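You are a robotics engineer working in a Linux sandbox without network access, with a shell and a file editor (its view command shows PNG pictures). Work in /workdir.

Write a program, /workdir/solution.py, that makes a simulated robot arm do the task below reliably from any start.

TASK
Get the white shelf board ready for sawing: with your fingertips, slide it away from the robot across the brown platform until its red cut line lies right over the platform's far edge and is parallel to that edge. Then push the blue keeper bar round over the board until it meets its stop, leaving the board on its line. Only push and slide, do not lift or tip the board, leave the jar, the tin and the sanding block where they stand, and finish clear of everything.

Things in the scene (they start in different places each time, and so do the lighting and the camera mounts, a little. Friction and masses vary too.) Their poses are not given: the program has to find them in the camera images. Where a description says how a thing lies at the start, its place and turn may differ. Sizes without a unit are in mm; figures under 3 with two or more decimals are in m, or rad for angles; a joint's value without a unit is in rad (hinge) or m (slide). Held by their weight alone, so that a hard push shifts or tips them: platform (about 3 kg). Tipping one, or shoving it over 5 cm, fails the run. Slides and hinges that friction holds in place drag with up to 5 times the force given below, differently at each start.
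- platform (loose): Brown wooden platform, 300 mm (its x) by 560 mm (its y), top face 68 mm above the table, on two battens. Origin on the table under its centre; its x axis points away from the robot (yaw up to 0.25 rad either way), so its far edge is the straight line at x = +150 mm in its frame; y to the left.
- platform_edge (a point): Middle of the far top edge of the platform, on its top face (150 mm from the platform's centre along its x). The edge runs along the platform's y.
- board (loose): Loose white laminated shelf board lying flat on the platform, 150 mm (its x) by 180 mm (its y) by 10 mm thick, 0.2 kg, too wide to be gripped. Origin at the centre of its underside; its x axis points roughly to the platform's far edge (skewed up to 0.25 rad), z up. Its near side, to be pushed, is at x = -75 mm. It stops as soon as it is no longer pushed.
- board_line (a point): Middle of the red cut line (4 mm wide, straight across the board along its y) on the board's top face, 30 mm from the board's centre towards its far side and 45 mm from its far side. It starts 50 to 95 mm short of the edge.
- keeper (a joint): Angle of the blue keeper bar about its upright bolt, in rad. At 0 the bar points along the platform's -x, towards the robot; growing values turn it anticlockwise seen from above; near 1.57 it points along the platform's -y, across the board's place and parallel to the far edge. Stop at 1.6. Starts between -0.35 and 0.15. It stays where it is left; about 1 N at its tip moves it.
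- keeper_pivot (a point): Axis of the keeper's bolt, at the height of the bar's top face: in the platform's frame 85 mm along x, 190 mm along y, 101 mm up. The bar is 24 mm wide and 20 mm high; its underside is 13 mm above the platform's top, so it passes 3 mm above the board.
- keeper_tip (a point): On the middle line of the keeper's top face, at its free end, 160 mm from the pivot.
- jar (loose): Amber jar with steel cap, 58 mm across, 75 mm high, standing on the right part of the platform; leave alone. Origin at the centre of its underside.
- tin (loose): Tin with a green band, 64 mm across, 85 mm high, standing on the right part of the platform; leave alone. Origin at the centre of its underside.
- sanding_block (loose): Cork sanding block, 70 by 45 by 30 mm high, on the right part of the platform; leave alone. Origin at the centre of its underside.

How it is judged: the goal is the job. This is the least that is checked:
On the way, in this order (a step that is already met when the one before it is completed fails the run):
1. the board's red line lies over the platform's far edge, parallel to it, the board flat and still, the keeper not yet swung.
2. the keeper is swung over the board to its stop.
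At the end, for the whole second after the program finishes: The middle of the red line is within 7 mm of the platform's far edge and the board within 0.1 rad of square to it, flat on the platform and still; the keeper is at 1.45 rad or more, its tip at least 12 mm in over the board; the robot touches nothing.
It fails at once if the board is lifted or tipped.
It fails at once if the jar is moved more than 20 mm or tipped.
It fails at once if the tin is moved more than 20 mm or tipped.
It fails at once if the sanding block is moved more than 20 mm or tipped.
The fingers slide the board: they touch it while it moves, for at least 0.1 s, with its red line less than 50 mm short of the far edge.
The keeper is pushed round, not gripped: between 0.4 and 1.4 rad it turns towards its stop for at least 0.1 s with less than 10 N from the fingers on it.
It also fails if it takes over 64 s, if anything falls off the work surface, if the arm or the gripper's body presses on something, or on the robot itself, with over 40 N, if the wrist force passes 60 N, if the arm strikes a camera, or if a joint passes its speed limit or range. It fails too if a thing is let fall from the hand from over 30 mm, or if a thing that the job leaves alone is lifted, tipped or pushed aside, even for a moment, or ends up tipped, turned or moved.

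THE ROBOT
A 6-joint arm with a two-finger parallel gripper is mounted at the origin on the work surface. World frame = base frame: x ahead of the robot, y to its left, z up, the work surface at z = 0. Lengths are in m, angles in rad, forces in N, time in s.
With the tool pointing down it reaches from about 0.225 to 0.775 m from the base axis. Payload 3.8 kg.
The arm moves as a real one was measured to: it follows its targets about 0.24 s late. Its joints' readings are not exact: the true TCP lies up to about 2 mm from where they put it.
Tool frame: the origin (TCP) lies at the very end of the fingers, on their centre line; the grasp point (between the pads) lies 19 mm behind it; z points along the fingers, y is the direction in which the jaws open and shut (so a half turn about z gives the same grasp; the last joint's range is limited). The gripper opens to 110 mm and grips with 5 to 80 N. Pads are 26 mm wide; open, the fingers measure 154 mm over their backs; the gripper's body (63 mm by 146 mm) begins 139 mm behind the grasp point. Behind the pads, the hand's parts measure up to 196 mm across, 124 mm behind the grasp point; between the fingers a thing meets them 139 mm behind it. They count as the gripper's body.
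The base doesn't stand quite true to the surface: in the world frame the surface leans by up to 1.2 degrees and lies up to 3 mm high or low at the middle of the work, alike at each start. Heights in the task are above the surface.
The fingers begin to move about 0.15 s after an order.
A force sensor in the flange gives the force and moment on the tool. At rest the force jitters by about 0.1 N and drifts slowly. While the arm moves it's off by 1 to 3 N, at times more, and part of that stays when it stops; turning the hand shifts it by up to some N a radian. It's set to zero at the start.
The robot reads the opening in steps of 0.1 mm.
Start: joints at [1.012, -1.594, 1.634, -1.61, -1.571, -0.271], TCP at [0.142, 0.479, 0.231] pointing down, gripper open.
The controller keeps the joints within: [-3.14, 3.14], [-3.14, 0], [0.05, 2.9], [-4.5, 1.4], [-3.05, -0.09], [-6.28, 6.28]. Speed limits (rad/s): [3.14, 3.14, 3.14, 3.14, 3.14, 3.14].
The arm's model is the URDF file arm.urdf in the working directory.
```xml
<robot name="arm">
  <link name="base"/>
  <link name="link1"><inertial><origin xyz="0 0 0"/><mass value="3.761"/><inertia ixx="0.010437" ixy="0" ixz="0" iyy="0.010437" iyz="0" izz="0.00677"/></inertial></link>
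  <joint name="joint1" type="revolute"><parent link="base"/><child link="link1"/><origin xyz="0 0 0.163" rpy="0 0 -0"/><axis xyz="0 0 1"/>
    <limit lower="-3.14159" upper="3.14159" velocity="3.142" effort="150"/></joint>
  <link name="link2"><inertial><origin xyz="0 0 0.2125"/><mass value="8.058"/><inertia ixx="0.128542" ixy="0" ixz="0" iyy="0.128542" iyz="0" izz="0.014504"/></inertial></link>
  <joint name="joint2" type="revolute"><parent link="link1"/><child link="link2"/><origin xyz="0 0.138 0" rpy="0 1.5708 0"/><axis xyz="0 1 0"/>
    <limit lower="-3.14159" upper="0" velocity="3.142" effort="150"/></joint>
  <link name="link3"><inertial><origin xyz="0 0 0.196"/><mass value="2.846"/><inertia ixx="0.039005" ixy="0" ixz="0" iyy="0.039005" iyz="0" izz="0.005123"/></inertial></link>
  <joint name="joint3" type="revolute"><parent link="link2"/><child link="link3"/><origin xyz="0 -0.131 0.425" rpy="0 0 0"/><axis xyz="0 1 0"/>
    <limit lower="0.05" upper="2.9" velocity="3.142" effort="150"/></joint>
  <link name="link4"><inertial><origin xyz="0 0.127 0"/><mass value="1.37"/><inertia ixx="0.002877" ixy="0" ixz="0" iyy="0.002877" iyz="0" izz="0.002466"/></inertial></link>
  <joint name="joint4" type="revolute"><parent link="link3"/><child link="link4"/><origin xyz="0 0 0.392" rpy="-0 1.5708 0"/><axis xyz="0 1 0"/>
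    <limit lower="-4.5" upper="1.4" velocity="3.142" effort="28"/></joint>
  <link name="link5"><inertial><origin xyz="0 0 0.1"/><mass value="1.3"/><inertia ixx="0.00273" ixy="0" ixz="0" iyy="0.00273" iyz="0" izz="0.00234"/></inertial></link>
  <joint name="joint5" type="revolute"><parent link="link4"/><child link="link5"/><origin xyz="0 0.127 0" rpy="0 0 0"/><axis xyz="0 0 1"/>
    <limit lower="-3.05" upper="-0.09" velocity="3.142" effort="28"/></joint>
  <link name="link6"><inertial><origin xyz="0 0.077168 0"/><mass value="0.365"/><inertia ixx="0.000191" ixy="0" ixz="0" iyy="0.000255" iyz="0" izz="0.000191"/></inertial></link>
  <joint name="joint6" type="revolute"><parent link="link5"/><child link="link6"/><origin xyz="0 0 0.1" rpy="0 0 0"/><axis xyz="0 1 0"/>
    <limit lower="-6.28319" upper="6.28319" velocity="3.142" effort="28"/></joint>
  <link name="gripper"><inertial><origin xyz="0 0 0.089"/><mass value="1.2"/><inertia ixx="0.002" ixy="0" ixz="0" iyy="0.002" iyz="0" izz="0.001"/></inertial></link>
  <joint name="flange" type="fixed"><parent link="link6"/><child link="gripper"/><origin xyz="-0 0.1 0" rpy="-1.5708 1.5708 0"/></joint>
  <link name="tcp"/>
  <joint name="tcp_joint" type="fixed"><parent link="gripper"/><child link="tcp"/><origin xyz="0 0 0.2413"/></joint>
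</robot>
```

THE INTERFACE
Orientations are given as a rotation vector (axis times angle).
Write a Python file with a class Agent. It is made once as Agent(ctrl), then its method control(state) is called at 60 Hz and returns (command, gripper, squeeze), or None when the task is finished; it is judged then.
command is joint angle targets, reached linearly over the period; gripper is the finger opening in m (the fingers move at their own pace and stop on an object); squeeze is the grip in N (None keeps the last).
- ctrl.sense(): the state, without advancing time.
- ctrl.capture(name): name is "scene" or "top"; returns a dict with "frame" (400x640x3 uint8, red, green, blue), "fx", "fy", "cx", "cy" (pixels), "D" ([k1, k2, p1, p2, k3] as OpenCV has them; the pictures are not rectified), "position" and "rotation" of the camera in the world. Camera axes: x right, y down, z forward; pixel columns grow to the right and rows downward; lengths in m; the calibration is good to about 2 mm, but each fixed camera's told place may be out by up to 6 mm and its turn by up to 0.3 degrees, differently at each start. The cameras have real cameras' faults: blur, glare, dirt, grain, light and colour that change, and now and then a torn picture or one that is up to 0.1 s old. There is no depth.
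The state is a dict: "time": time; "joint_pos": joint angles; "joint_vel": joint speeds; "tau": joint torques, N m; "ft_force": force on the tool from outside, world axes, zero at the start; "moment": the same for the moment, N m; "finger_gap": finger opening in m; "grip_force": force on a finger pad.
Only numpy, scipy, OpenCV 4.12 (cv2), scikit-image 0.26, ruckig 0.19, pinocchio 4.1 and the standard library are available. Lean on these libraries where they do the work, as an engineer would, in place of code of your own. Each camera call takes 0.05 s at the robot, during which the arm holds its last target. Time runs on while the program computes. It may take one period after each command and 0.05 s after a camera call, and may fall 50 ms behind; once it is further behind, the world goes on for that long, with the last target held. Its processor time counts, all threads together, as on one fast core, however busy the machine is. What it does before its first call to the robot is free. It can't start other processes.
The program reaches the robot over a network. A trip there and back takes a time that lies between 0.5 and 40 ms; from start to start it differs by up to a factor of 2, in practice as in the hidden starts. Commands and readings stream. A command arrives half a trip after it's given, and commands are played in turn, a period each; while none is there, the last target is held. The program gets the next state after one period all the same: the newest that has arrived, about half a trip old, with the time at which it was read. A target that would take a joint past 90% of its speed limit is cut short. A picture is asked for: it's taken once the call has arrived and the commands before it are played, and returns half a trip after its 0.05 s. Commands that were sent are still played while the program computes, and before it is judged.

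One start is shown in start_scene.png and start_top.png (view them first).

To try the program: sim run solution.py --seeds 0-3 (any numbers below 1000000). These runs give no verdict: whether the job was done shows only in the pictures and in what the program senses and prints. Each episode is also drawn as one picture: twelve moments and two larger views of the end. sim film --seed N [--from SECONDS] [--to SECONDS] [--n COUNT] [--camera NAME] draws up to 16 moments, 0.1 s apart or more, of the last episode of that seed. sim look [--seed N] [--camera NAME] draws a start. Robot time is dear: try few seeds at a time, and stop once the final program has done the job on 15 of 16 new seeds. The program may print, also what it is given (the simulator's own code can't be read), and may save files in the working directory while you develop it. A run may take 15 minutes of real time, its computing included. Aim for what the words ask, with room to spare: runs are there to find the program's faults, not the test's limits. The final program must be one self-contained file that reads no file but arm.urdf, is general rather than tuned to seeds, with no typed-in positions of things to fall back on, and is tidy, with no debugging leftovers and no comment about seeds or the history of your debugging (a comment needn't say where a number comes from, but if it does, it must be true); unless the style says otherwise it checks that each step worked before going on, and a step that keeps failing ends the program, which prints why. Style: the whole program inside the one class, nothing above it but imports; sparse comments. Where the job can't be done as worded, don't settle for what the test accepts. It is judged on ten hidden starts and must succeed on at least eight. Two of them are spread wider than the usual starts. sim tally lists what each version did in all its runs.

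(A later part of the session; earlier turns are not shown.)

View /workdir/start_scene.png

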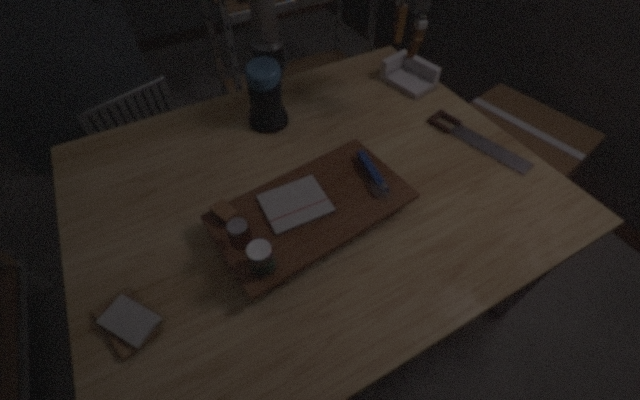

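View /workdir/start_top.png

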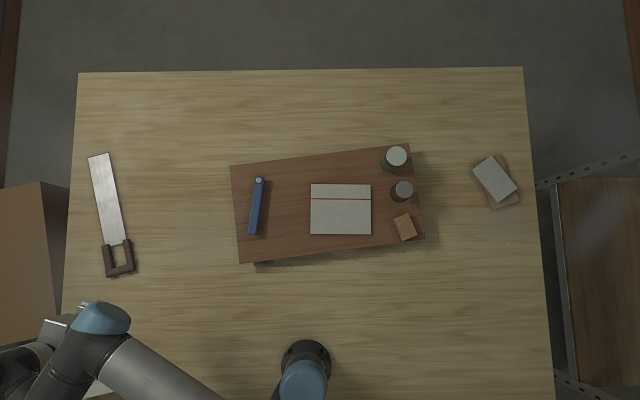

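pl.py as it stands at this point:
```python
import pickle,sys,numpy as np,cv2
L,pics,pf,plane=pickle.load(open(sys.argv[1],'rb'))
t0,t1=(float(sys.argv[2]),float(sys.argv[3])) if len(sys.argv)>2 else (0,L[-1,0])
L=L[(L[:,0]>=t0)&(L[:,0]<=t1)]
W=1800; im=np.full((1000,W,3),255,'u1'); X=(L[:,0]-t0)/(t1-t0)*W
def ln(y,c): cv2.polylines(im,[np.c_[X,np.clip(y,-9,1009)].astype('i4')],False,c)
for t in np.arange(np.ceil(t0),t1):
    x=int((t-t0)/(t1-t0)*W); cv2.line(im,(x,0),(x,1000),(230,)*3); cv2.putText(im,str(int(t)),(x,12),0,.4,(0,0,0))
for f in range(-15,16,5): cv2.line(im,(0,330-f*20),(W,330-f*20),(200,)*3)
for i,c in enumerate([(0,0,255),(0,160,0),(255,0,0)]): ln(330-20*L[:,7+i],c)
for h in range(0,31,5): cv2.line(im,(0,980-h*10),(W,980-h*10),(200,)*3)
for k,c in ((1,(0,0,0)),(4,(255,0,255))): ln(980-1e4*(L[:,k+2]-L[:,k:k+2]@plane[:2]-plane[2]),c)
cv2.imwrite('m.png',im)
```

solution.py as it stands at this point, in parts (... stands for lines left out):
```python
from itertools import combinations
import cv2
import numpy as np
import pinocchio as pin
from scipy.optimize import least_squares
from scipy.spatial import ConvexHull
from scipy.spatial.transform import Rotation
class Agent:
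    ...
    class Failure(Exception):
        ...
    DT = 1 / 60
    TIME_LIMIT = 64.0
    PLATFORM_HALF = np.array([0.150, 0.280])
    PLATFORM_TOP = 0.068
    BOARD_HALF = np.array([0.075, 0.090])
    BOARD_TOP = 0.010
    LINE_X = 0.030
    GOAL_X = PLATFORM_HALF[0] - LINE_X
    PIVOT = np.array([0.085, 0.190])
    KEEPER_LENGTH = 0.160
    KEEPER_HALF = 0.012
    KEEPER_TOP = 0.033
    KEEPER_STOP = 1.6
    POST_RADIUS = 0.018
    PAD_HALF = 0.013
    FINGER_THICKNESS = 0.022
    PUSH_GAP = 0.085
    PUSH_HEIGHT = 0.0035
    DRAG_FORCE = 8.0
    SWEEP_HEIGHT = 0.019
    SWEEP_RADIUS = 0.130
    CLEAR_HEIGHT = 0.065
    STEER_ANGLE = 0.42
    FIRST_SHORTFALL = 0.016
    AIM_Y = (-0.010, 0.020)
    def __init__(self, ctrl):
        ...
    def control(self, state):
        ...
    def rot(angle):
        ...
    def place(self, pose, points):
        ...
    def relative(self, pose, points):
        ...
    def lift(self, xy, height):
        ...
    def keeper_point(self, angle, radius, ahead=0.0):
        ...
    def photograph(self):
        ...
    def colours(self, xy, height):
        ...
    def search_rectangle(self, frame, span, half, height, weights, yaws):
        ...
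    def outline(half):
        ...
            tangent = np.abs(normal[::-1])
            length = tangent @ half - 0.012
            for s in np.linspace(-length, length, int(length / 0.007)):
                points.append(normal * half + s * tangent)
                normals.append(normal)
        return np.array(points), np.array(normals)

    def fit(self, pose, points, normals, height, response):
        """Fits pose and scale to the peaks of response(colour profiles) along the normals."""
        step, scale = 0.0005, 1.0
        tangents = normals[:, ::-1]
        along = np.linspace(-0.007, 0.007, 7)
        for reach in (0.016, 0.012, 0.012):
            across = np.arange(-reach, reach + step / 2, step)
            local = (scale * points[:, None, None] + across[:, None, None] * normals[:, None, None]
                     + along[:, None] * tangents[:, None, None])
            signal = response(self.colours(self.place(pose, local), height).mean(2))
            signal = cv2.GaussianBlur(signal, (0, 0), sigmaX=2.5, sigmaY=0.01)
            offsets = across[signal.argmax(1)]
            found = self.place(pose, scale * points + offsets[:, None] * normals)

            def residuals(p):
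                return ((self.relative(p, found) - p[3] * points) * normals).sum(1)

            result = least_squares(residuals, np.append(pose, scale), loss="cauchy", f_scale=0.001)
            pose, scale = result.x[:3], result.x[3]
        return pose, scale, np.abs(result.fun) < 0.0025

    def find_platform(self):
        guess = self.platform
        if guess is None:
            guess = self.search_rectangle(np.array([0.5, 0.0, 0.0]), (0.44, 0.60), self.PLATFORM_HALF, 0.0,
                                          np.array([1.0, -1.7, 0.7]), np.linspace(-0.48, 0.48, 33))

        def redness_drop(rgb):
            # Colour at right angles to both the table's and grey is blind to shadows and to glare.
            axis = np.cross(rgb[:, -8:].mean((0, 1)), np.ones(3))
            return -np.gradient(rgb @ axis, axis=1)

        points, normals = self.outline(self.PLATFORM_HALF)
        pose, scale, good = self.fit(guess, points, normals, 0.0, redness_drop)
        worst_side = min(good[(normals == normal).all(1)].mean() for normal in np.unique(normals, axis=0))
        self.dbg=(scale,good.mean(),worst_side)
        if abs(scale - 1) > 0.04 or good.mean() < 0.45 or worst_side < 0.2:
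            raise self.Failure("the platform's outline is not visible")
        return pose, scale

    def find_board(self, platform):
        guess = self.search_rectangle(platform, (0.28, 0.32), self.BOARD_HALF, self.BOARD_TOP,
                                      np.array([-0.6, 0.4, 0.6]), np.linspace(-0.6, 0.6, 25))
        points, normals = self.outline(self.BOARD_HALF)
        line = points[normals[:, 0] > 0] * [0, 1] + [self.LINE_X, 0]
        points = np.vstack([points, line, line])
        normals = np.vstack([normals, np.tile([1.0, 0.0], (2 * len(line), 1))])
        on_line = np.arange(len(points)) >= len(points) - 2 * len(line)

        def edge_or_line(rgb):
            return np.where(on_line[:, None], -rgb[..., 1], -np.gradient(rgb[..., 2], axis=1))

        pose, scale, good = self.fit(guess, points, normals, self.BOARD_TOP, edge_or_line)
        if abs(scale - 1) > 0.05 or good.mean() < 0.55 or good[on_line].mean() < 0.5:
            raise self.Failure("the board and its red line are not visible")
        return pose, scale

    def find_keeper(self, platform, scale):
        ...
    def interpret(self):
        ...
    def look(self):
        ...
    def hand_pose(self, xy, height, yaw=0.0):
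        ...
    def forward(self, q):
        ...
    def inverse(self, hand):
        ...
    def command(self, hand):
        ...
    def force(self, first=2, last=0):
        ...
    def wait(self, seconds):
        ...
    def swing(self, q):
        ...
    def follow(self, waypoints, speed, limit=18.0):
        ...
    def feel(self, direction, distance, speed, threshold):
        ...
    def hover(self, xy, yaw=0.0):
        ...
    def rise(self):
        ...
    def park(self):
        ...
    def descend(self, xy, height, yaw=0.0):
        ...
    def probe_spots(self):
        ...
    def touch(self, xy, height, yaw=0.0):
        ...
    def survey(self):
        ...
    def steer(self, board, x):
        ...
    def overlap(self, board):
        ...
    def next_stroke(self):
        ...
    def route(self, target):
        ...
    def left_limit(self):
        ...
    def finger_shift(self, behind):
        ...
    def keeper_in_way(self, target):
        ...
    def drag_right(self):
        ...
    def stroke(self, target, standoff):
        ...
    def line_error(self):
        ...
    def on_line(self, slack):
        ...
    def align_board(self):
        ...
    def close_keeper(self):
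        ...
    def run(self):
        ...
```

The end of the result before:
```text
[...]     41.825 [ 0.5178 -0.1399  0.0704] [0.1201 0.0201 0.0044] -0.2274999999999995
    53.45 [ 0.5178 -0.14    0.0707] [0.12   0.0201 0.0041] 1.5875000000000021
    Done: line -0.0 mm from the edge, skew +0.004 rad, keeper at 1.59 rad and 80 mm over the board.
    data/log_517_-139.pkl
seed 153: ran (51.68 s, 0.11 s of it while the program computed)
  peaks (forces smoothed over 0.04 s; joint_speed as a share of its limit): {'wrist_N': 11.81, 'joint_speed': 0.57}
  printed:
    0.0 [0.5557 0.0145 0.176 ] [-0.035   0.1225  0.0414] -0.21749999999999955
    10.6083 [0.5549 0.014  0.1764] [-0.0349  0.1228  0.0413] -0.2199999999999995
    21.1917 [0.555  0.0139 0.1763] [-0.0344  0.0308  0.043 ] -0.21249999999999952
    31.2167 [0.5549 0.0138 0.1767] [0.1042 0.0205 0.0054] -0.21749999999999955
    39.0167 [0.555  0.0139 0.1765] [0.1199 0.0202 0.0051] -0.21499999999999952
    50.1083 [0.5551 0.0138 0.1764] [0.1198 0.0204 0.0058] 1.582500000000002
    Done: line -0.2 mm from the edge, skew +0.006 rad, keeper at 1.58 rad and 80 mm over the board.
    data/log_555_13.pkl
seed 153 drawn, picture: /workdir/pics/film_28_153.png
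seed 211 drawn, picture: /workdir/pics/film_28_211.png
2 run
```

```bash
cd /workdir; python3 - <<'E'
s=open('solution.py').read()
def rep(a,b):
    global s
    assert s.count(a)==1,a
    s=s.replace(a,b)
rep("def fit(self, pose, points, normals, height, response):","def fit(self, pose, points, normals, height, response, stretch):")
rep("along = np.linspace(-0.007, 0.007, 7)","along = np.linspace(-stretch / 2, stretch / 2, round(stretch / 0.0025))")
rep("0.0, redness_drop)","0.0, redness_drop, 0.050)")
rep("self.BOARD_TOP, edge_or_line)","self.BOARD_TOP, edge_or_line, 0.016)")
rep("sigmaX=2.5","sigmaX=3.5")
rep("worst_side < 0.2:","worst_side < 0.25:")
open('solution.py','w').write(s)
E
cp solution.res prev.res; export OMP_NUM_THREADS=1 OPENBLAS_NUM_THREADS=1; python3 stress.py solution; python3 -c "
import pickle,numpy as np
a=pickle.load(open('prev.res','rb'));b=pickle.load(open('solution.res','rb'))
d=np.array([x[1]-y[1] for x,y in zip(a,b)]);print(d.mean(0).round(4),abs(d).max(0).round(4))"; python3 pl.py data/log_517_-139.pkl 10 34
```

View /workdir/m.png

View /workdir/pics/film_28_211.png

```text
low (np.float64(0.9949347490989807), np.float64(0.8333333333333334), np.float64(0.42105263157894735))
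low (np.float64(1.0038024974245336), np.float64(0.7017543859649122), np.float64(0.2631578947368421))
low (np.float64(0.9906961409506634), np.float64(0.7105263157894737), np.float64(0.34210526315789475))
low (np.float64(1.009621681268398), np.float64(0.7456140350877193), np.float64(0.2631578947368421))
low (np.float64(1.0142495654565036), np.float64(0.7719298245614035), np.float64(0.3157894736842105))
1000 [ 0.4697  0.0933 -0.1508  0.0357 -0.007   0.1284 -0.26  ] | the platform's outline is not visible(np.float64(1.0070278183254602), np.float64(0.6052631578947368), np.float64(0.23684210526315788))
50 [ 0.5656 -0.1057  0.2385  0.0484 -0.05    0.0273 -0.0025] | the platform's outline is not visible(np.float64(0.9976239754930629), np.float64(0.5701754385964912), np.float64(0.23684210526315788))
110 [ 0.4882  0.0027 -0.0206 -0.006  -0.0458  0.1021  0.09  ] | the platform's outline is not visible(np.float64(1.0065127859634377), np.float64(0.5877192982456141), np.float64(0.15789473684210525))
151 [ 0.4942 -0.134   0.0807 -0.0299 -0.0324  0.204  -0.225 ] | the platform's outline is not visible(np.float64(1.0448700614407438), np.float64(0.7368421052631579), np.float64(0.3684210526315789))
153 [ 0.5633  0.0082  0.1558 -0.0351  0.1222  0.0422 -0.2125] | the platform's outline is not visible(np.float64(1.0017164140353831), np.float64(0.7456140350877193), np.float64(0.15789473684210525))
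165 [ 0.5241 -0.0571  0.2161  0.0638 -0.0237  0.2409 -0.03  ] | the platform's outline is not visible(np.float64(0.9963892512285135), np.float64(0.35964912280701755), np.float64(0.13157894736842105))
170 [ 0.5326 -0.0367  0.2251  0.0049 -0.017  -0.2238 -0.0475] | the platform's outline is not visible(np.float64(1.012295879206322), np.float64(0.7456140350877193), np.float64(0.23684210526315788))
220 diff [ 0.0003 -0.001   0.0011  0.      0.0013 -0.0013 -0.02  ]
241 [ 0.5562 -0.0348 -0.0106  0.0025 -0.0528 -0.0146 -0.055 ] | the platform's outline is not visible(np.float64(1.0110341727657022), np.float64(0.6754385964912281), np.float64(0.21052631578947367))
261 [0.0005 0.001  0.0039 0.0005 0.0013 0.0047 0.02  ] [0.0001 0.0002 0.0006 0.0001 0.0002 0.0007 0.0027]
[ 0.4038 -0.2251 -0.2672 -0.0611 -0.0703 -0.249  -0.325 ] [0.5783 0.1734 0.2789 0.0699 0.1397 0.2486 0.185 ]
[-0.      0.     -0.0001  0.     -0.     -0.0001 -0.    ] [0.0004 0.0003 0.003  0.0004 0.0004 0.0033 0.005 ]
```

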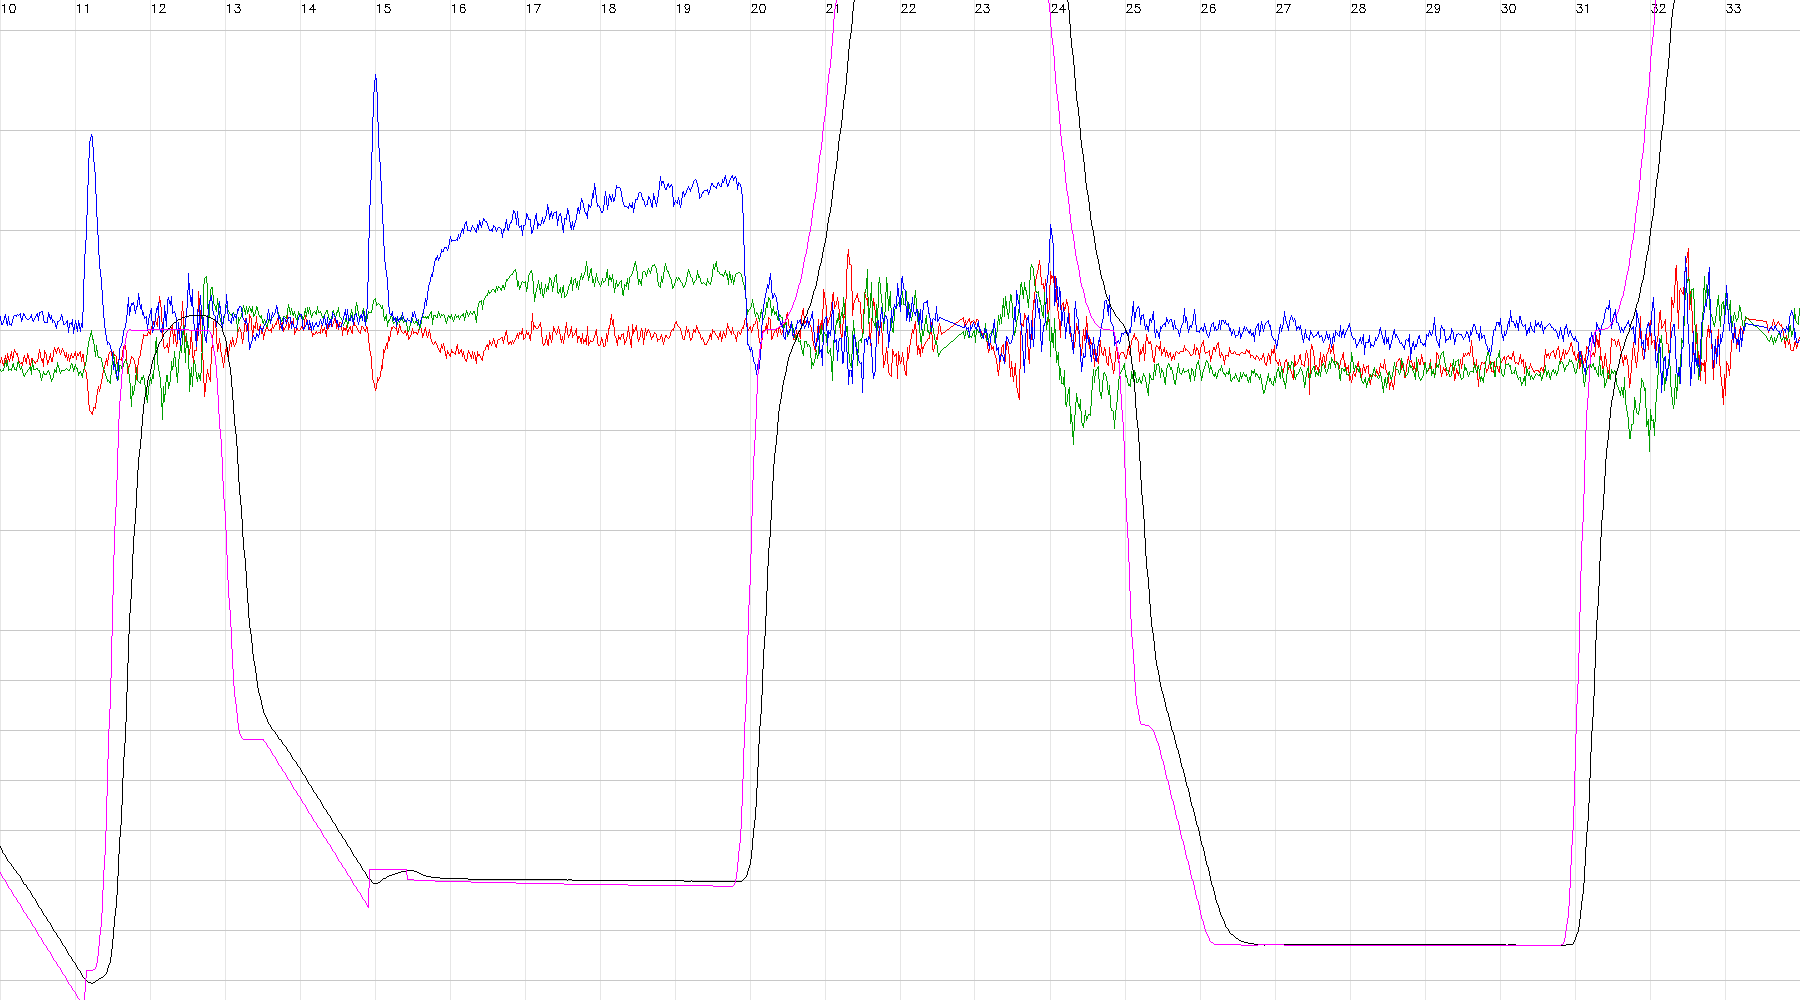

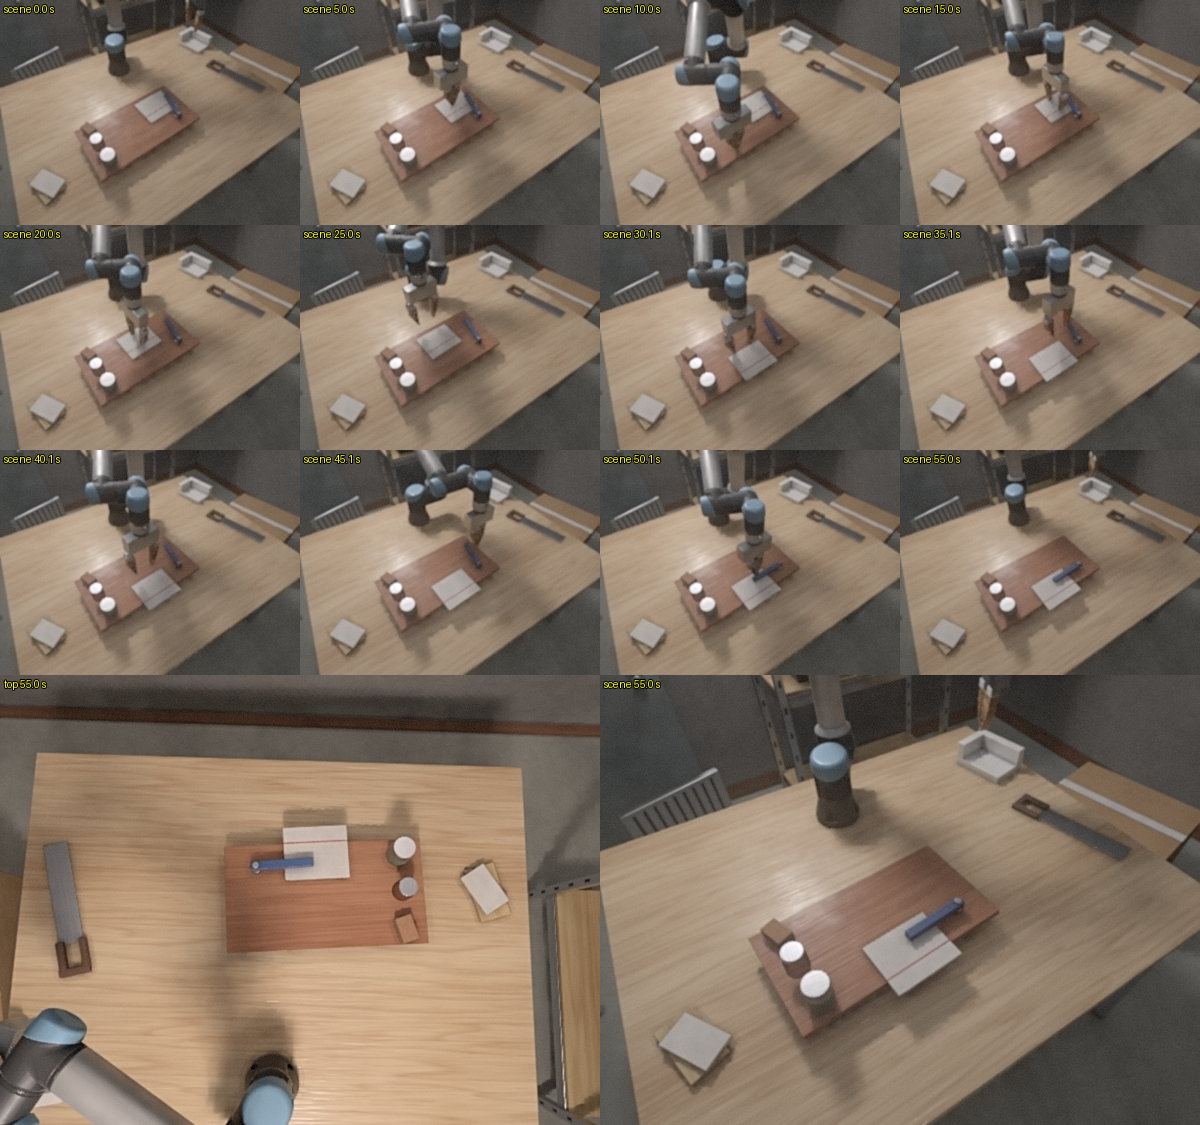

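```bash
cd /workdir; python3 - <<'E'
s=open('solution.py').read()
def rep(a,b):
    global s
    assert s.count(a)==1,a
    s=s.replace(a,b)
a=s.index("\n        def redness_drop"); b=s.index("        worst_side =")
s=s[:a]+'''        points, normals = self.outline(self.PLATFORM_HALF)
        # The edge is a step in hue. Which hue axis best ignores shadows depends on the light's colour.
        axes = [np.array([1.0, -1.0 - blue, blue]) for blue in (0.35, 0.7, 1.2)]
        fits = [self.fit(guess, points, normals, 0.0, lambda rgb: -np.gradient(rgb @ axis, axis=1), 0.04)
                for axis in axes]
        pose, scale, good = max(fits, key=lambda fit: fit[2].sum())
'''+s[b:]
rep("worst_side < 0.25:","worst_side < 0.2:")
open('solution.py','w').write(s)
E
export OMP_NUM_THREADS=1 OPENBLAS_NUM_THREADS=1; python3 stress.py solution; python3 -c "
import pickle,numpy as np
a=pickle.load(open('prev.res','rb'));b=pickle.load(open('solution.res','rb'))
d=np.array([x[1]-y[1] for x,y in zip(a,b)]);print(d.mean(0).round(4),abs(d).max(0).round(4))"
```

```text
261 [0.0006 0.0009 0.0032 0.0006 0.001  0.0046 0.01  ] [0.0001 0.0001 0.0005 0.0001 0.0001 0.0007 0.0024]
[ 0.4038 -0.2251 -0.2672 -0.0612 -0.0703 -0.2491 -0.325 ] [0.5784 0.1732 0.2791 0.0698 0.1398 0.2485 0.1825]
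[-0.      0.     -0.0001  0.      0.     -0.0001  0.0003] [0.0003 0.0004 0.0044 0.0004 0.0004 0.0057 0.0075]
```

```bash
cd /workdir; sed -i '/self.dbg/d' solution.py; grep -n "print\|dbg" solution.py; awk 'length>120' solution.py; sim run solution.py --seeds 1000,265,2000,2001,2002,2003,2004,2005 | grep -v "printed:"
```

```text
515:            print(f"Done: line {1000 * self.line_error():+.1f} mm from the edge, skew {self.board[2]:+.3f} rad, "
518:            print(f"Giving up: {failure}.")
seed 1000: ran (38.85 s, 0.5 s of it while the program computed)
  peaks (forces smoothed over 0.04 s; joint_speed as a share of its limit): {'wrist_N': 13.72, 'joint_speed': 0.45}
    Done: line +0.1 mm from the edge, skew +0.004 rad, keeper at 1.60 rad and 54 mm over the board.
seed 265: ran (41.77 s, 0.78 s of it while the program computed)
  peaks (forces smoothed over 0.04 s; joint_speed as a share of its limit): {'wrist_N': 12.16, 'joint_speed': 0.5}
    Done: line -0.8 mm from the edge, skew +0.010 rad, keeper at 1.59 rad and 42 mm over the board.
seed 2000: ran (40.93 s, 0.91 s of it while the program computed)
  peaks (forces smoothed over 0.04 s; joint_speed as a share of its limit): {'wrist_N': 11.24, 'joint_speed': 0.47}
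    Done: line -0.2 mm from the edge, skew +0.004 rad, keeper at 1.59 rad and 80 mm over the board.
seed 2001: ran (39.45 s, 0.61 s of it while the program computed)
  peaks (forces smoothed over 0.04 s; joint_speed as a share of its limit): {'wrist_N': 12.14, 'joint_speed': 0.47}
    Done: line -0.1 mm from the edge, skew +0.009 rad, keeper at 1.59 rad and 51 mm over the board.
seed 2002: ran (39.38 s, 0.42 s of it while the program computed)
  peaks (forces smoothed over 0.04 s; joint_speed as a share of its limit): {'wrist_N': 13.33, 'joint_speed': 0.45}
    Done: line -0.3 mm from the edge, skew +0.007 rad, keeper at 1.59 rad and 81 mm over the board.
seed 2003: ran (38.39 s, 0.75 s of it while the program computed)
  peaks (forces smoothed over 0.04 s; joint_speed as a share of its limit): {'wrist_N': 13.3, 'joint_speed': 0.46}
    Done: line -1.6 mm from the edge, skew +0.006 rad, keeper at 1.59 rad and 50 mm over the board.
seed 2004: ran (40.52 s, 0.47 s of it while the program computed)
  peaks (forces smoothed over 0.04 s; joint_speed as a share of its limit): {'wrist_N': 13.79, 'joint_speed': 0.46}
    Done: line +0.0 mm from the edge, skew +0.007 rad, keeper at 1.59 rad and 81 mm over the board.
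seed 2005: ran (41.68 s, 0.56 s of it while the program computed)
  peaks (forces smoothed over 0.04 s; joint_speed as a share of its limit): {'wrist_N': 14.11, 'joint_speed': 0.49}
    Done: line -0.2 mm from the edge, skew +0.007 rad, keeper at 1.59 rad and 51 mm over the board.
seed 265 drawn, picture: /workdir/pics/film_36_265.png
seed 1000 drawn, picture: /workdir/pics/film_36_1000.png
seed 2000 drawn, picture: /workdir/pics/film_36_2000.png
seed 2001 drawn, picture: /workdir/pics/film_36_2001.png
seed 2002 drawn, picture: /workdir/pics/film_36_2002.png
seed 2003 drawn, picture: /workdir/pics/film_36_2003.png
seed 2004 drawn, picture: /workdir/pics/film_36_2004.png
seed 2005 drawn, picture: /workdir/pics/film_36_2005.png
8 run
```

```bash
cd /workdir; sim run solution.py --seeds 2006-2015 | grep -v "printed:\|drawn"; sim tally; python3 - <<'E'
import cv2,glob,numpy as np
ims=[cv2.resize(cv2.imread(sorted(glob.glob(f'pics/film_*_{s}.png'))[-1])[760:1040,120:500],None,fx=1.25,fy=1.25) for s in range(2000,2016)]
cv2.imwrite('m.png',np.vstack([np.hstack(ims[i:i+4]) for i in range(0,16,4)]))
E
sed -n 1,215p solution.py
```

View /workdir/m.png

```text
seed 2006: ran (40.41 s, 0.61 s of it while the program computed)
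  peaks (forces smoothed over 0.04 s; joint_speed as a share of its limit): {'wrist_N': 13.25, 'joint_speed': 0.45}
    Done: line -0.2 mm from the edge, skew +0.005 rad, keeper at 1.59 rad and 80 mm over the board.
seed 2007: ran (40.97 s, 0.62 s of it while the program computed)
  peaks (forces smoothed over 0.04 s; joint_speed as a share of its limit): {'wrist_N': 11.62, 'joint_speed': 0.46}
    Done: line -0.2 mm from the edge, skew +0.008 rad, keeper at 1.59 rad and 78 mm over the board.
seed 2008: ran (39.74 s, 0.82 s of it while the program computed)
  peaks (forces smoothed over 0.04 s; joint_speed as a share of its limit): {'wrist_N': 12.86, 'joint_speed': 0.46}
    Done: line +0.0 mm from the edge, skew +0.005 rad, keeper at 1.59 rad and 50 mm over the board.
seed 2009: ran (39.36 s, 0.72 s of it while the program computed)
  peaks (forces smoothed over 0.04 s; joint_speed as a share of its limit): {'wrist_N': 14.41, 'joint_speed': 0.46}
    Done: line -0.1 mm from the edge, skew +0.004 rad, keeper at 1.59 rad and 50 mm over the board.
seed 2010: ran (39.59 s, 0.53 s of it while the program computed)
  peaks (forces smoothed over 0.04 s; joint_speed as a share of its limit): {'wrist_N': 14.83, 'joint_speed': 0.48}
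    Done: line -0.3 mm from the edge, skew +0.008 rad, keeper at 1.59 rad and 58 mm over the board.
seed 2011: ran (40.71 s, 0.65 s of it while the program computed)
  peaks (forces smoothed over 0.04 s; joint_speed as a share of its limit): {'wrist_N': 12.46, 'joint_speed': 0.49}
    Done: line -0.0 mm from the edge, skew +0.009 rad, keeper at 1.59 rad and 65 mm over the board.
seed 2012: ran (41.46 s, 0.83 s of it while the program computed)
  peaks (forces smoothed over 0.04 s; joint_speed as a share of its limit): {'wrist_N': 12.96, 'joint_speed': 0.49}
    Done: line -0.1 mm from the edge, skew +0.010 rad, keeper at 1.59 rad and 63 mm over the board.
seed 2013: ran (41.09 s, 0.62 s of it while the program computed)
  peaks (forces smoothed over 0.04 s; joint_speed as a share of its limit): {'wrist_N': 12.1, 'joint_speed': 0.5}
    Done: line +0.2 mm from the edge, skew +0.007 rad, keeper at 1.59 rad and 63 mm over the board.
seed 2014: ran (39.58 s, 0.42 s of it while the program computed)
  peaks (forces smoothed over 0.04 s; joint_speed as a share of its limit): {'wrist_N': 13.56, 'joint_speed': 0.47}
    Done: line -0.0 mm from the edge, skew +0.008 rad, keeper at 1.60 rad and 70 mm over the board.
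seed 2015: ran (41.97 s, 0.46 s of it while the program computed)
  peaks (forces smoothed over 0.04 s; joint_speed as a share of its limit): {'wrist_N': 12.33, 'joint_speed': 0.49}
    Done: line +0.3 mm from the edge, skew +0.006 rad, keeper at 1.58 rad and 81 mm over the board.
10 run
version 1, grab.py: 13 runs, on seeds 0-11,1000; peak wrist force 0 N, highest fall 0 mm, largest shift of a thing to be left alone 0 mm
version 2, dev.py: 1 runs, on seeds 8; peak wrist force 14 N, highest fall 0 mm, largest shift of a thing to be left alone 0 mm
version 3, dev.py: 4 runs, on seeds 39,42,47,61; peak wrist force 14 N, highest fall 0 mm, largest shift of a thing to be left alone 0 mm
version 4, solution.py: 8 runs, on seeds 1000-1007; peak wrist force 14 N, highest fall 0 mm, largest shift of a thing to be left alone 0 mm
version 5, dev.py: 2 runs, on seeds 153,211; peak wrist force 12 N, highest fall 0 mm, largest shift of a thing to be left alone 0 mm
version 6, solution.py as it stands: 18 runs, on seeds 265,1000,2000-2015; peak wrist force 15 N, highest fall 0 mm, largest shift of a thing to be left alone 0 mm
from itertools import combinations

import cv2
import numpy as np
import pinocchio as pin
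from scipy.optimize import least_squares
from scipy.spatial import ConvexHull
from scipy.spatial.transform import Rotation


class Agent:
    """Slides the board onto its cut line with two fingertips, then swings the keeper over it.

    Planar poses are (x, y, yaw). Heights are measured from the platform's top face.
    """

    class Failure(Exception):
        pass

    DT = 1 / 60
    TIME_LIMIT = 64.0

    PLATFORM_HALF = np.array([0.150, 0.280])
    PLATFORM_TOP = 0.068
    BOARD_HALF = np.array([0.075, 0.090])
    BOARD_TOP = 0.010
    LINE_X = 0.030
    GOAL_X = PLATFORM_HALF[0] - LINE_X
    PIVOT = np.array([0.085, 0.190])
    KEEPER_LENGTH = 0.160
    KEEPER_HALF = 0.012
    KEEPER_TOP = 0.033
    KEEPER_STOP = 1.6
    POST_RADIUS = 0.018
    PAD_HALF = 0.013
    FINGER_THICKNESS = 0.022

    PUSH_GAP = 0.085
    PUSH_HEIGHT = 0.0035
    DRAG_FORCE = 8.0
    SWEEP_HEIGHT = 0.019
    SWEEP_RADIUS = 0.130
    CLEAR_HEIGHT = 0.065
    STEER_ANGLE = 0.42
    FIRST_SHORTFALL = 0.016
    AIM_Y = (-0.010, 0.020)

    def __init__(self, ctrl):
        cv2.setNumThreads(1)
        self.ctrl = ctrl
        self.model = pin.buildModelFromUrdf("arm.urdf")
        self.data = self.model.createData()
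        self.tcp = self.model.getFrameId("tcp")
        self.plane = np.array([0.0, 0.0, self.PLATFORM_TOP])
        self.platform = self.board = self.keeper = None
        self.bias = None  # along the platform's x: where the camera sees a thing, less where the arm finds it
        self.state = self.q = self.home = self.hand = None
        self.gap = 0.0
        self.forces = []
        self.program = self.run()

    def control(self, state):
        self.state = state
        self.forces.append(np.asarray(state["ft_force"]))
        if self.q is None:
            self.q = self.home = np.array(state["joint_pos"])
        try:
            next(self.program)
        except StopIteration:
            return None
        return self.q, self.gap, 20.0

    # Geometry

    @staticmethod
    def rot(angle):
        c, s = np.cos(angle), np.sin(angle)
        return np.array([[c, -s], [s, c]])

    def place(self, pose, points):
        return pose[:2] + np.asarray(points) @ self.rot(pose[2]).T

    def relative(self, pose, points):
        return (np.asarray(points) - pose[:2]) @ self.rot(pose[2])

    def lift(self, xy, height):
        return np.concatenate([xy, (xy @ self.plane[:2] + self.plane[2] + height)[..., None]], -1)

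    def keeper_point(self, angle, radius, ahead=0.0):
        """Platform coordinates of a point along the bar and ahead of it in its closing sense."""
        x = -radius * np.cos(angle) + ahead * np.sin(angle)
        y = -radius * np.sin(angle) - ahead * np.cos(angle)
        return self.PIVOT + np.stack([x, y], -1)

    # Vision

    def photograph(self):
        shots = [self.ctrl.capture("top") for _ in range(5)]
        cam = shots[-1]
        self.K = np.array([[cam["fx"], 0, cam["cx"]], [0, cam["fy"], cam["cy"]], [0, 0, 1]])
        self.cam_position = np.asarray(cam["position"])
        self.cam_rotation = Rotation.from_rotvec(cam["rotation"]).as_matrix()
        # Dropping each pixel's extremes removes a torn frame.
        stack = np.stack([shot["frame"] for shot in shots])
        mean = (stack.sum(0, dtype=np.float32) - stack.max(0) - stack.min(0)) / (len(shots) - 2)
        self.image = cv2.undistort(mean, self.K, np.asarray(cam["D"]))

    def colours(self, xy, height):
        rays = (self.lift(xy, height) - self.cam_position) @ self.cam_rotation @ self.K.T
        pixels = (rays[..., :2] / rays[..., 2:]).astype(np.float32).reshape(len(xy), -1, 2)
        values = cv2.remap(self.image, pixels, None, cv2.INTER_CUBIC, borderMode=cv2.BORDER_REPLICATE)
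        return np.maximum(values, 0).reshape(*xy.shape[:-1], 3) + 2

    def search_rectangle(self, frame, span, half, height, weights, yaws):
        """Coarse pose of the rectangle across whose outline a weighted log colour drops most."""
        cell, band = 0.004, 0.012
        grid = np.stack(np.meshgrid(*[np.arange(-s, s, cell) for s in span], indexing="ij"), -1)
        feature = (np.log(self.colours(self.place(frame, grid), height)) @ weights).astype(np.float32)
        best_score, best = -np.inf, None
        for yaw in yaws:
            size = (np.abs(self.rot(yaw)) @ (half + band) / cell).astype(int)
            patch = np.stack(np.meshgrid(*[np.arange(-n, n + 1) * cell for n in size], indexing="ij"), -1)
            distance = (np.abs(patch @ self.rot(yaw)) - half).max(-1)
            inner, outer = (distance <= 0) & (distance > -band), (distance > 0) & (distance < band)
            template = (inner / inner.sum() - outer / outer.sum()).astype(np.float32)
            _, score, _, (col, row) = cv2.minMaxLoc(cv2.matchTemplate(feature, template, cv2.TM_CCORR))
            if score > best_score:
                centre = self.place(frame, grid[row + size[0], col + size[1]])
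                best_score, best = score, np.append(centre, frame[2] + yaw)
        return best

    @staticmethod
    def outline(half):
        """Stations round a rectangle, and their outward normals."""
        points, normals = [], []
        for normal in np.array([[1.0, 0], [-1, 0], [0, 1], [0, -1]]):
            tangent = np.abs(normal[::-1])
            length = tangent @ half - 0.012
            for s in np.linspace(-length, length, int(length / 0.007)):
                points.append(normal * half + s * tangent)
                normals.append(normal)
        return np.array(points), np.array(normals)

    def fit(self, pose, points, normals, height, response, stretch):
        """Fits pose and scale to the peaks of response(colour profiles) along the normals."""
        step, scale = 0.0005, 1.0
        tangents = normals[:, ::-1]
        along = np.linspace(-stretch / 2, stretch / 2, round(stretch / 0.0025))
        for reach in (0.016, 0.012, 0.012):
            across = np.arange(-reach, reach + step / 2, step)
            local = (scale * points[:, None, None] + across[:, None, None] * normals[:, None, None]
                     + along[:, None] * tangents[:, None, None])
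            signal = response(self.colours(self.place(pose, local), height).mean(2))
            signal = cv2.GaussianBlur(signal, (0, 0), sigmaX=3.5, sigmaY=0.01)
            offsets = across[signal.argmax(1)]
            found = self.place(pose, scale * points + offsets[:, None] * normals)

            def residuals(p):
                return ((self.relative(p, found) - p[3] * points) * normals).sum(1)

            result = least_squares(residuals, np.append(pose, scale), loss="cauchy", f_scale=0.001)
            pose, scale = result.x[:3], result.x[3]
        return pose, scale, np.abs(result.fun) < 0.0025

    def find_platform(self):
        guess = self.platform
        if guess is None:
            guess = self.search_rectangle(np.array([0.5, 0.0, 0.0]), (0.44, 0.60), self.PLATFORM_HALF, 0.0,
                                          np.array([1.0, -1.7, 0.7]), np.linspace(-0.48, 0.48, 33))
        points, normals = self.outline(self.PLATFORM_HALF)
        # The edge is a step in hue. Which hue axis best ignores shadows depends on the light's colour.
        axes = [np.array([1.0, -1.0 - blue, blue]) for blue in (0.35, 0.7, 1.2)]
        fits = [self.fit(guess, points, normals, 0.0, lambda rgb: -np.gradient(rgb @ axis, axis=1), 0.04)
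                for axis in axes]
        pose, scale, good = max(fits, key=lambda fit: fit[2].sum())
        worst_side = min(good[(normals == normal).all(1)].mean() for normal in np.unique(normals, axis=0))
        if abs(scale - 1) > 0.04 or good.mean() < 0.45 or worst_side < 0.2:
            raise self.Failure("the platform's outline is not visible")
        return pose, scale

    def find_board(self, platform):
        guess = self.search_rectangle(platform, (0.28, 0.32), self.BOARD_HALF, self.BOARD_TOP,
                                      np.array([-0.6, 0.4, 0.6]), np.linspace(-0.6, 0.6, 25))
        points, normals = self.outline(self.BOARD_HALF)
        line = points[normals[:, 0] > 0] * [0, 1] + [self.LINE_X, 0]
        points = np.vstack([points, line, line])
        normals = np.vstack([normals, np.tile([1.0, 0.0], (2 * len(line), 1))])
        on_line = np.arange(len(points)) >= len(points) - 2 * len(line)

        def edge_or_line(rgb):
            return np.where(on_line[:, None], -rgb[..., 1], -np.gradient(rgb[..., 2], axis=1))

        pose, scale, good = self.fit(guess, points, normals, self.BOARD_TOP, edge_or_line, 0.016)
        if abs(scale - 1) > 0.05 or good.mean() < 0.55 or good[on_line].mean() < 0.5:
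            raise self.Failure("the board and its red line are not visible")
        return pose, scale

    def find_keeper(self, platform, scale):
        angles = np.arange(-0.7, 1.8, 0.005)
        radii = np.linspace(0.04, 0.15, 23)
        ahead = np.array([-0.019, -0.015, -0.009, -0.004, 0.004, 0.009, 0.015, 0.019])
        local = self.keeper_point(angles[:, None, None], radii[:, None], ahead)
        rgb = self.colours(self.place(platform, scale * local), self.KEEPER_TOP)
        blueness = np.log(rgb[..., 2] / rgb[..., 0]).mean(1)
        contrast = blueness[:, 2:6].mean(1) - blueness[:, [0, 1, 6, 7]].mean(1)
        if contrast.max() < 0.04:
            raise self.Failure("the keeper is not visible")
        return angles[contrast > 0.85 * contrast.max()].mean()

    def interpret(self):
        """Updates the platform's world pose, and the board's and the keeper's poses on it."""
        platform, scale = self.find_platform()
        board, board_scale = self.find_board(platform)
        self.keeper = self.find_keeper(platform, scale)
        line = self.relative(platform, self.place(board, [board_scale * self.LINE_X, 0])) / scale
```

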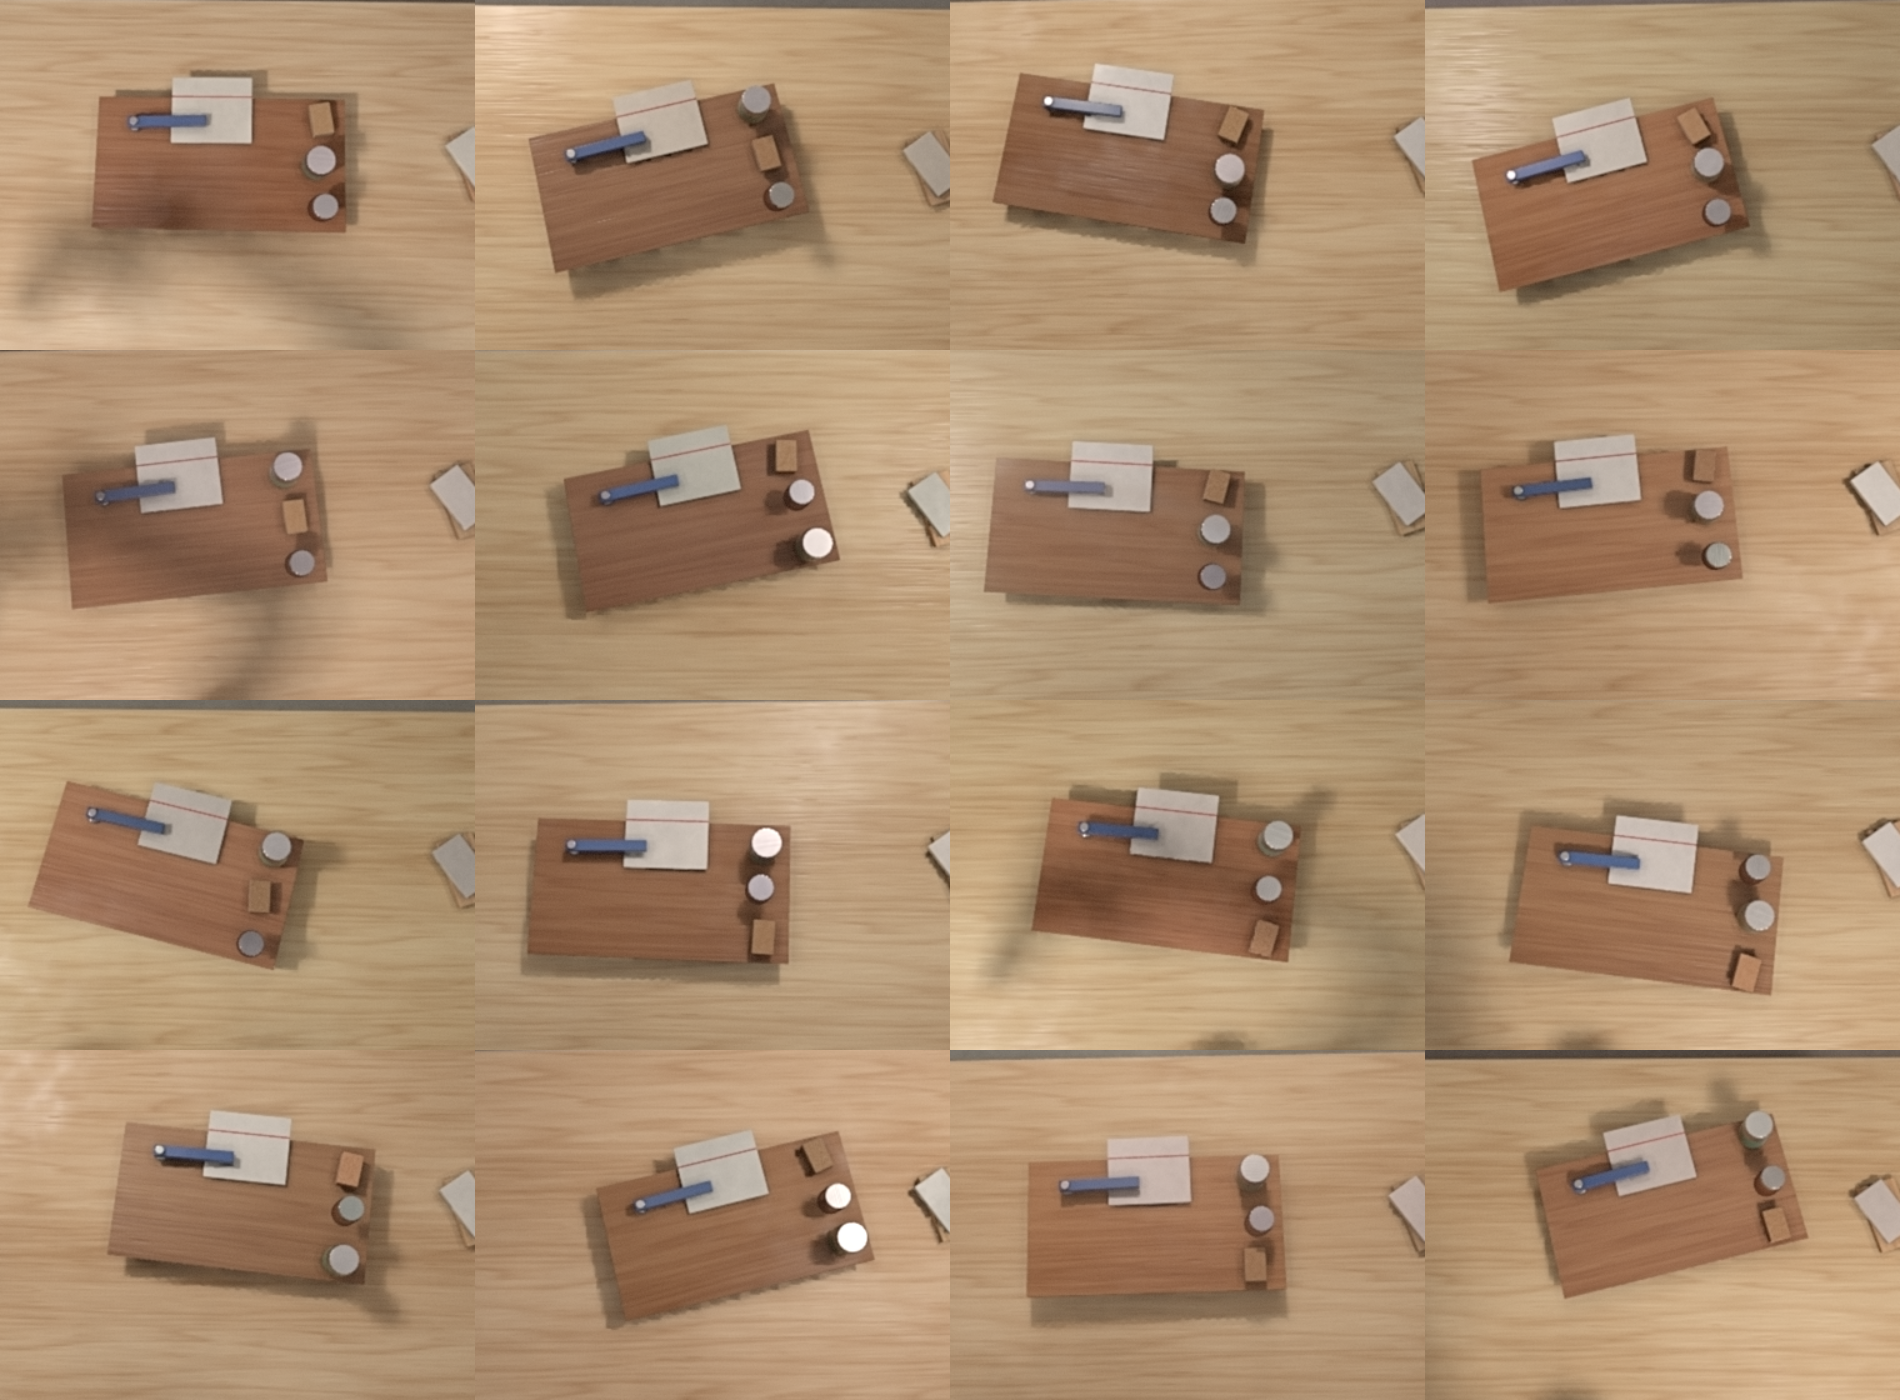

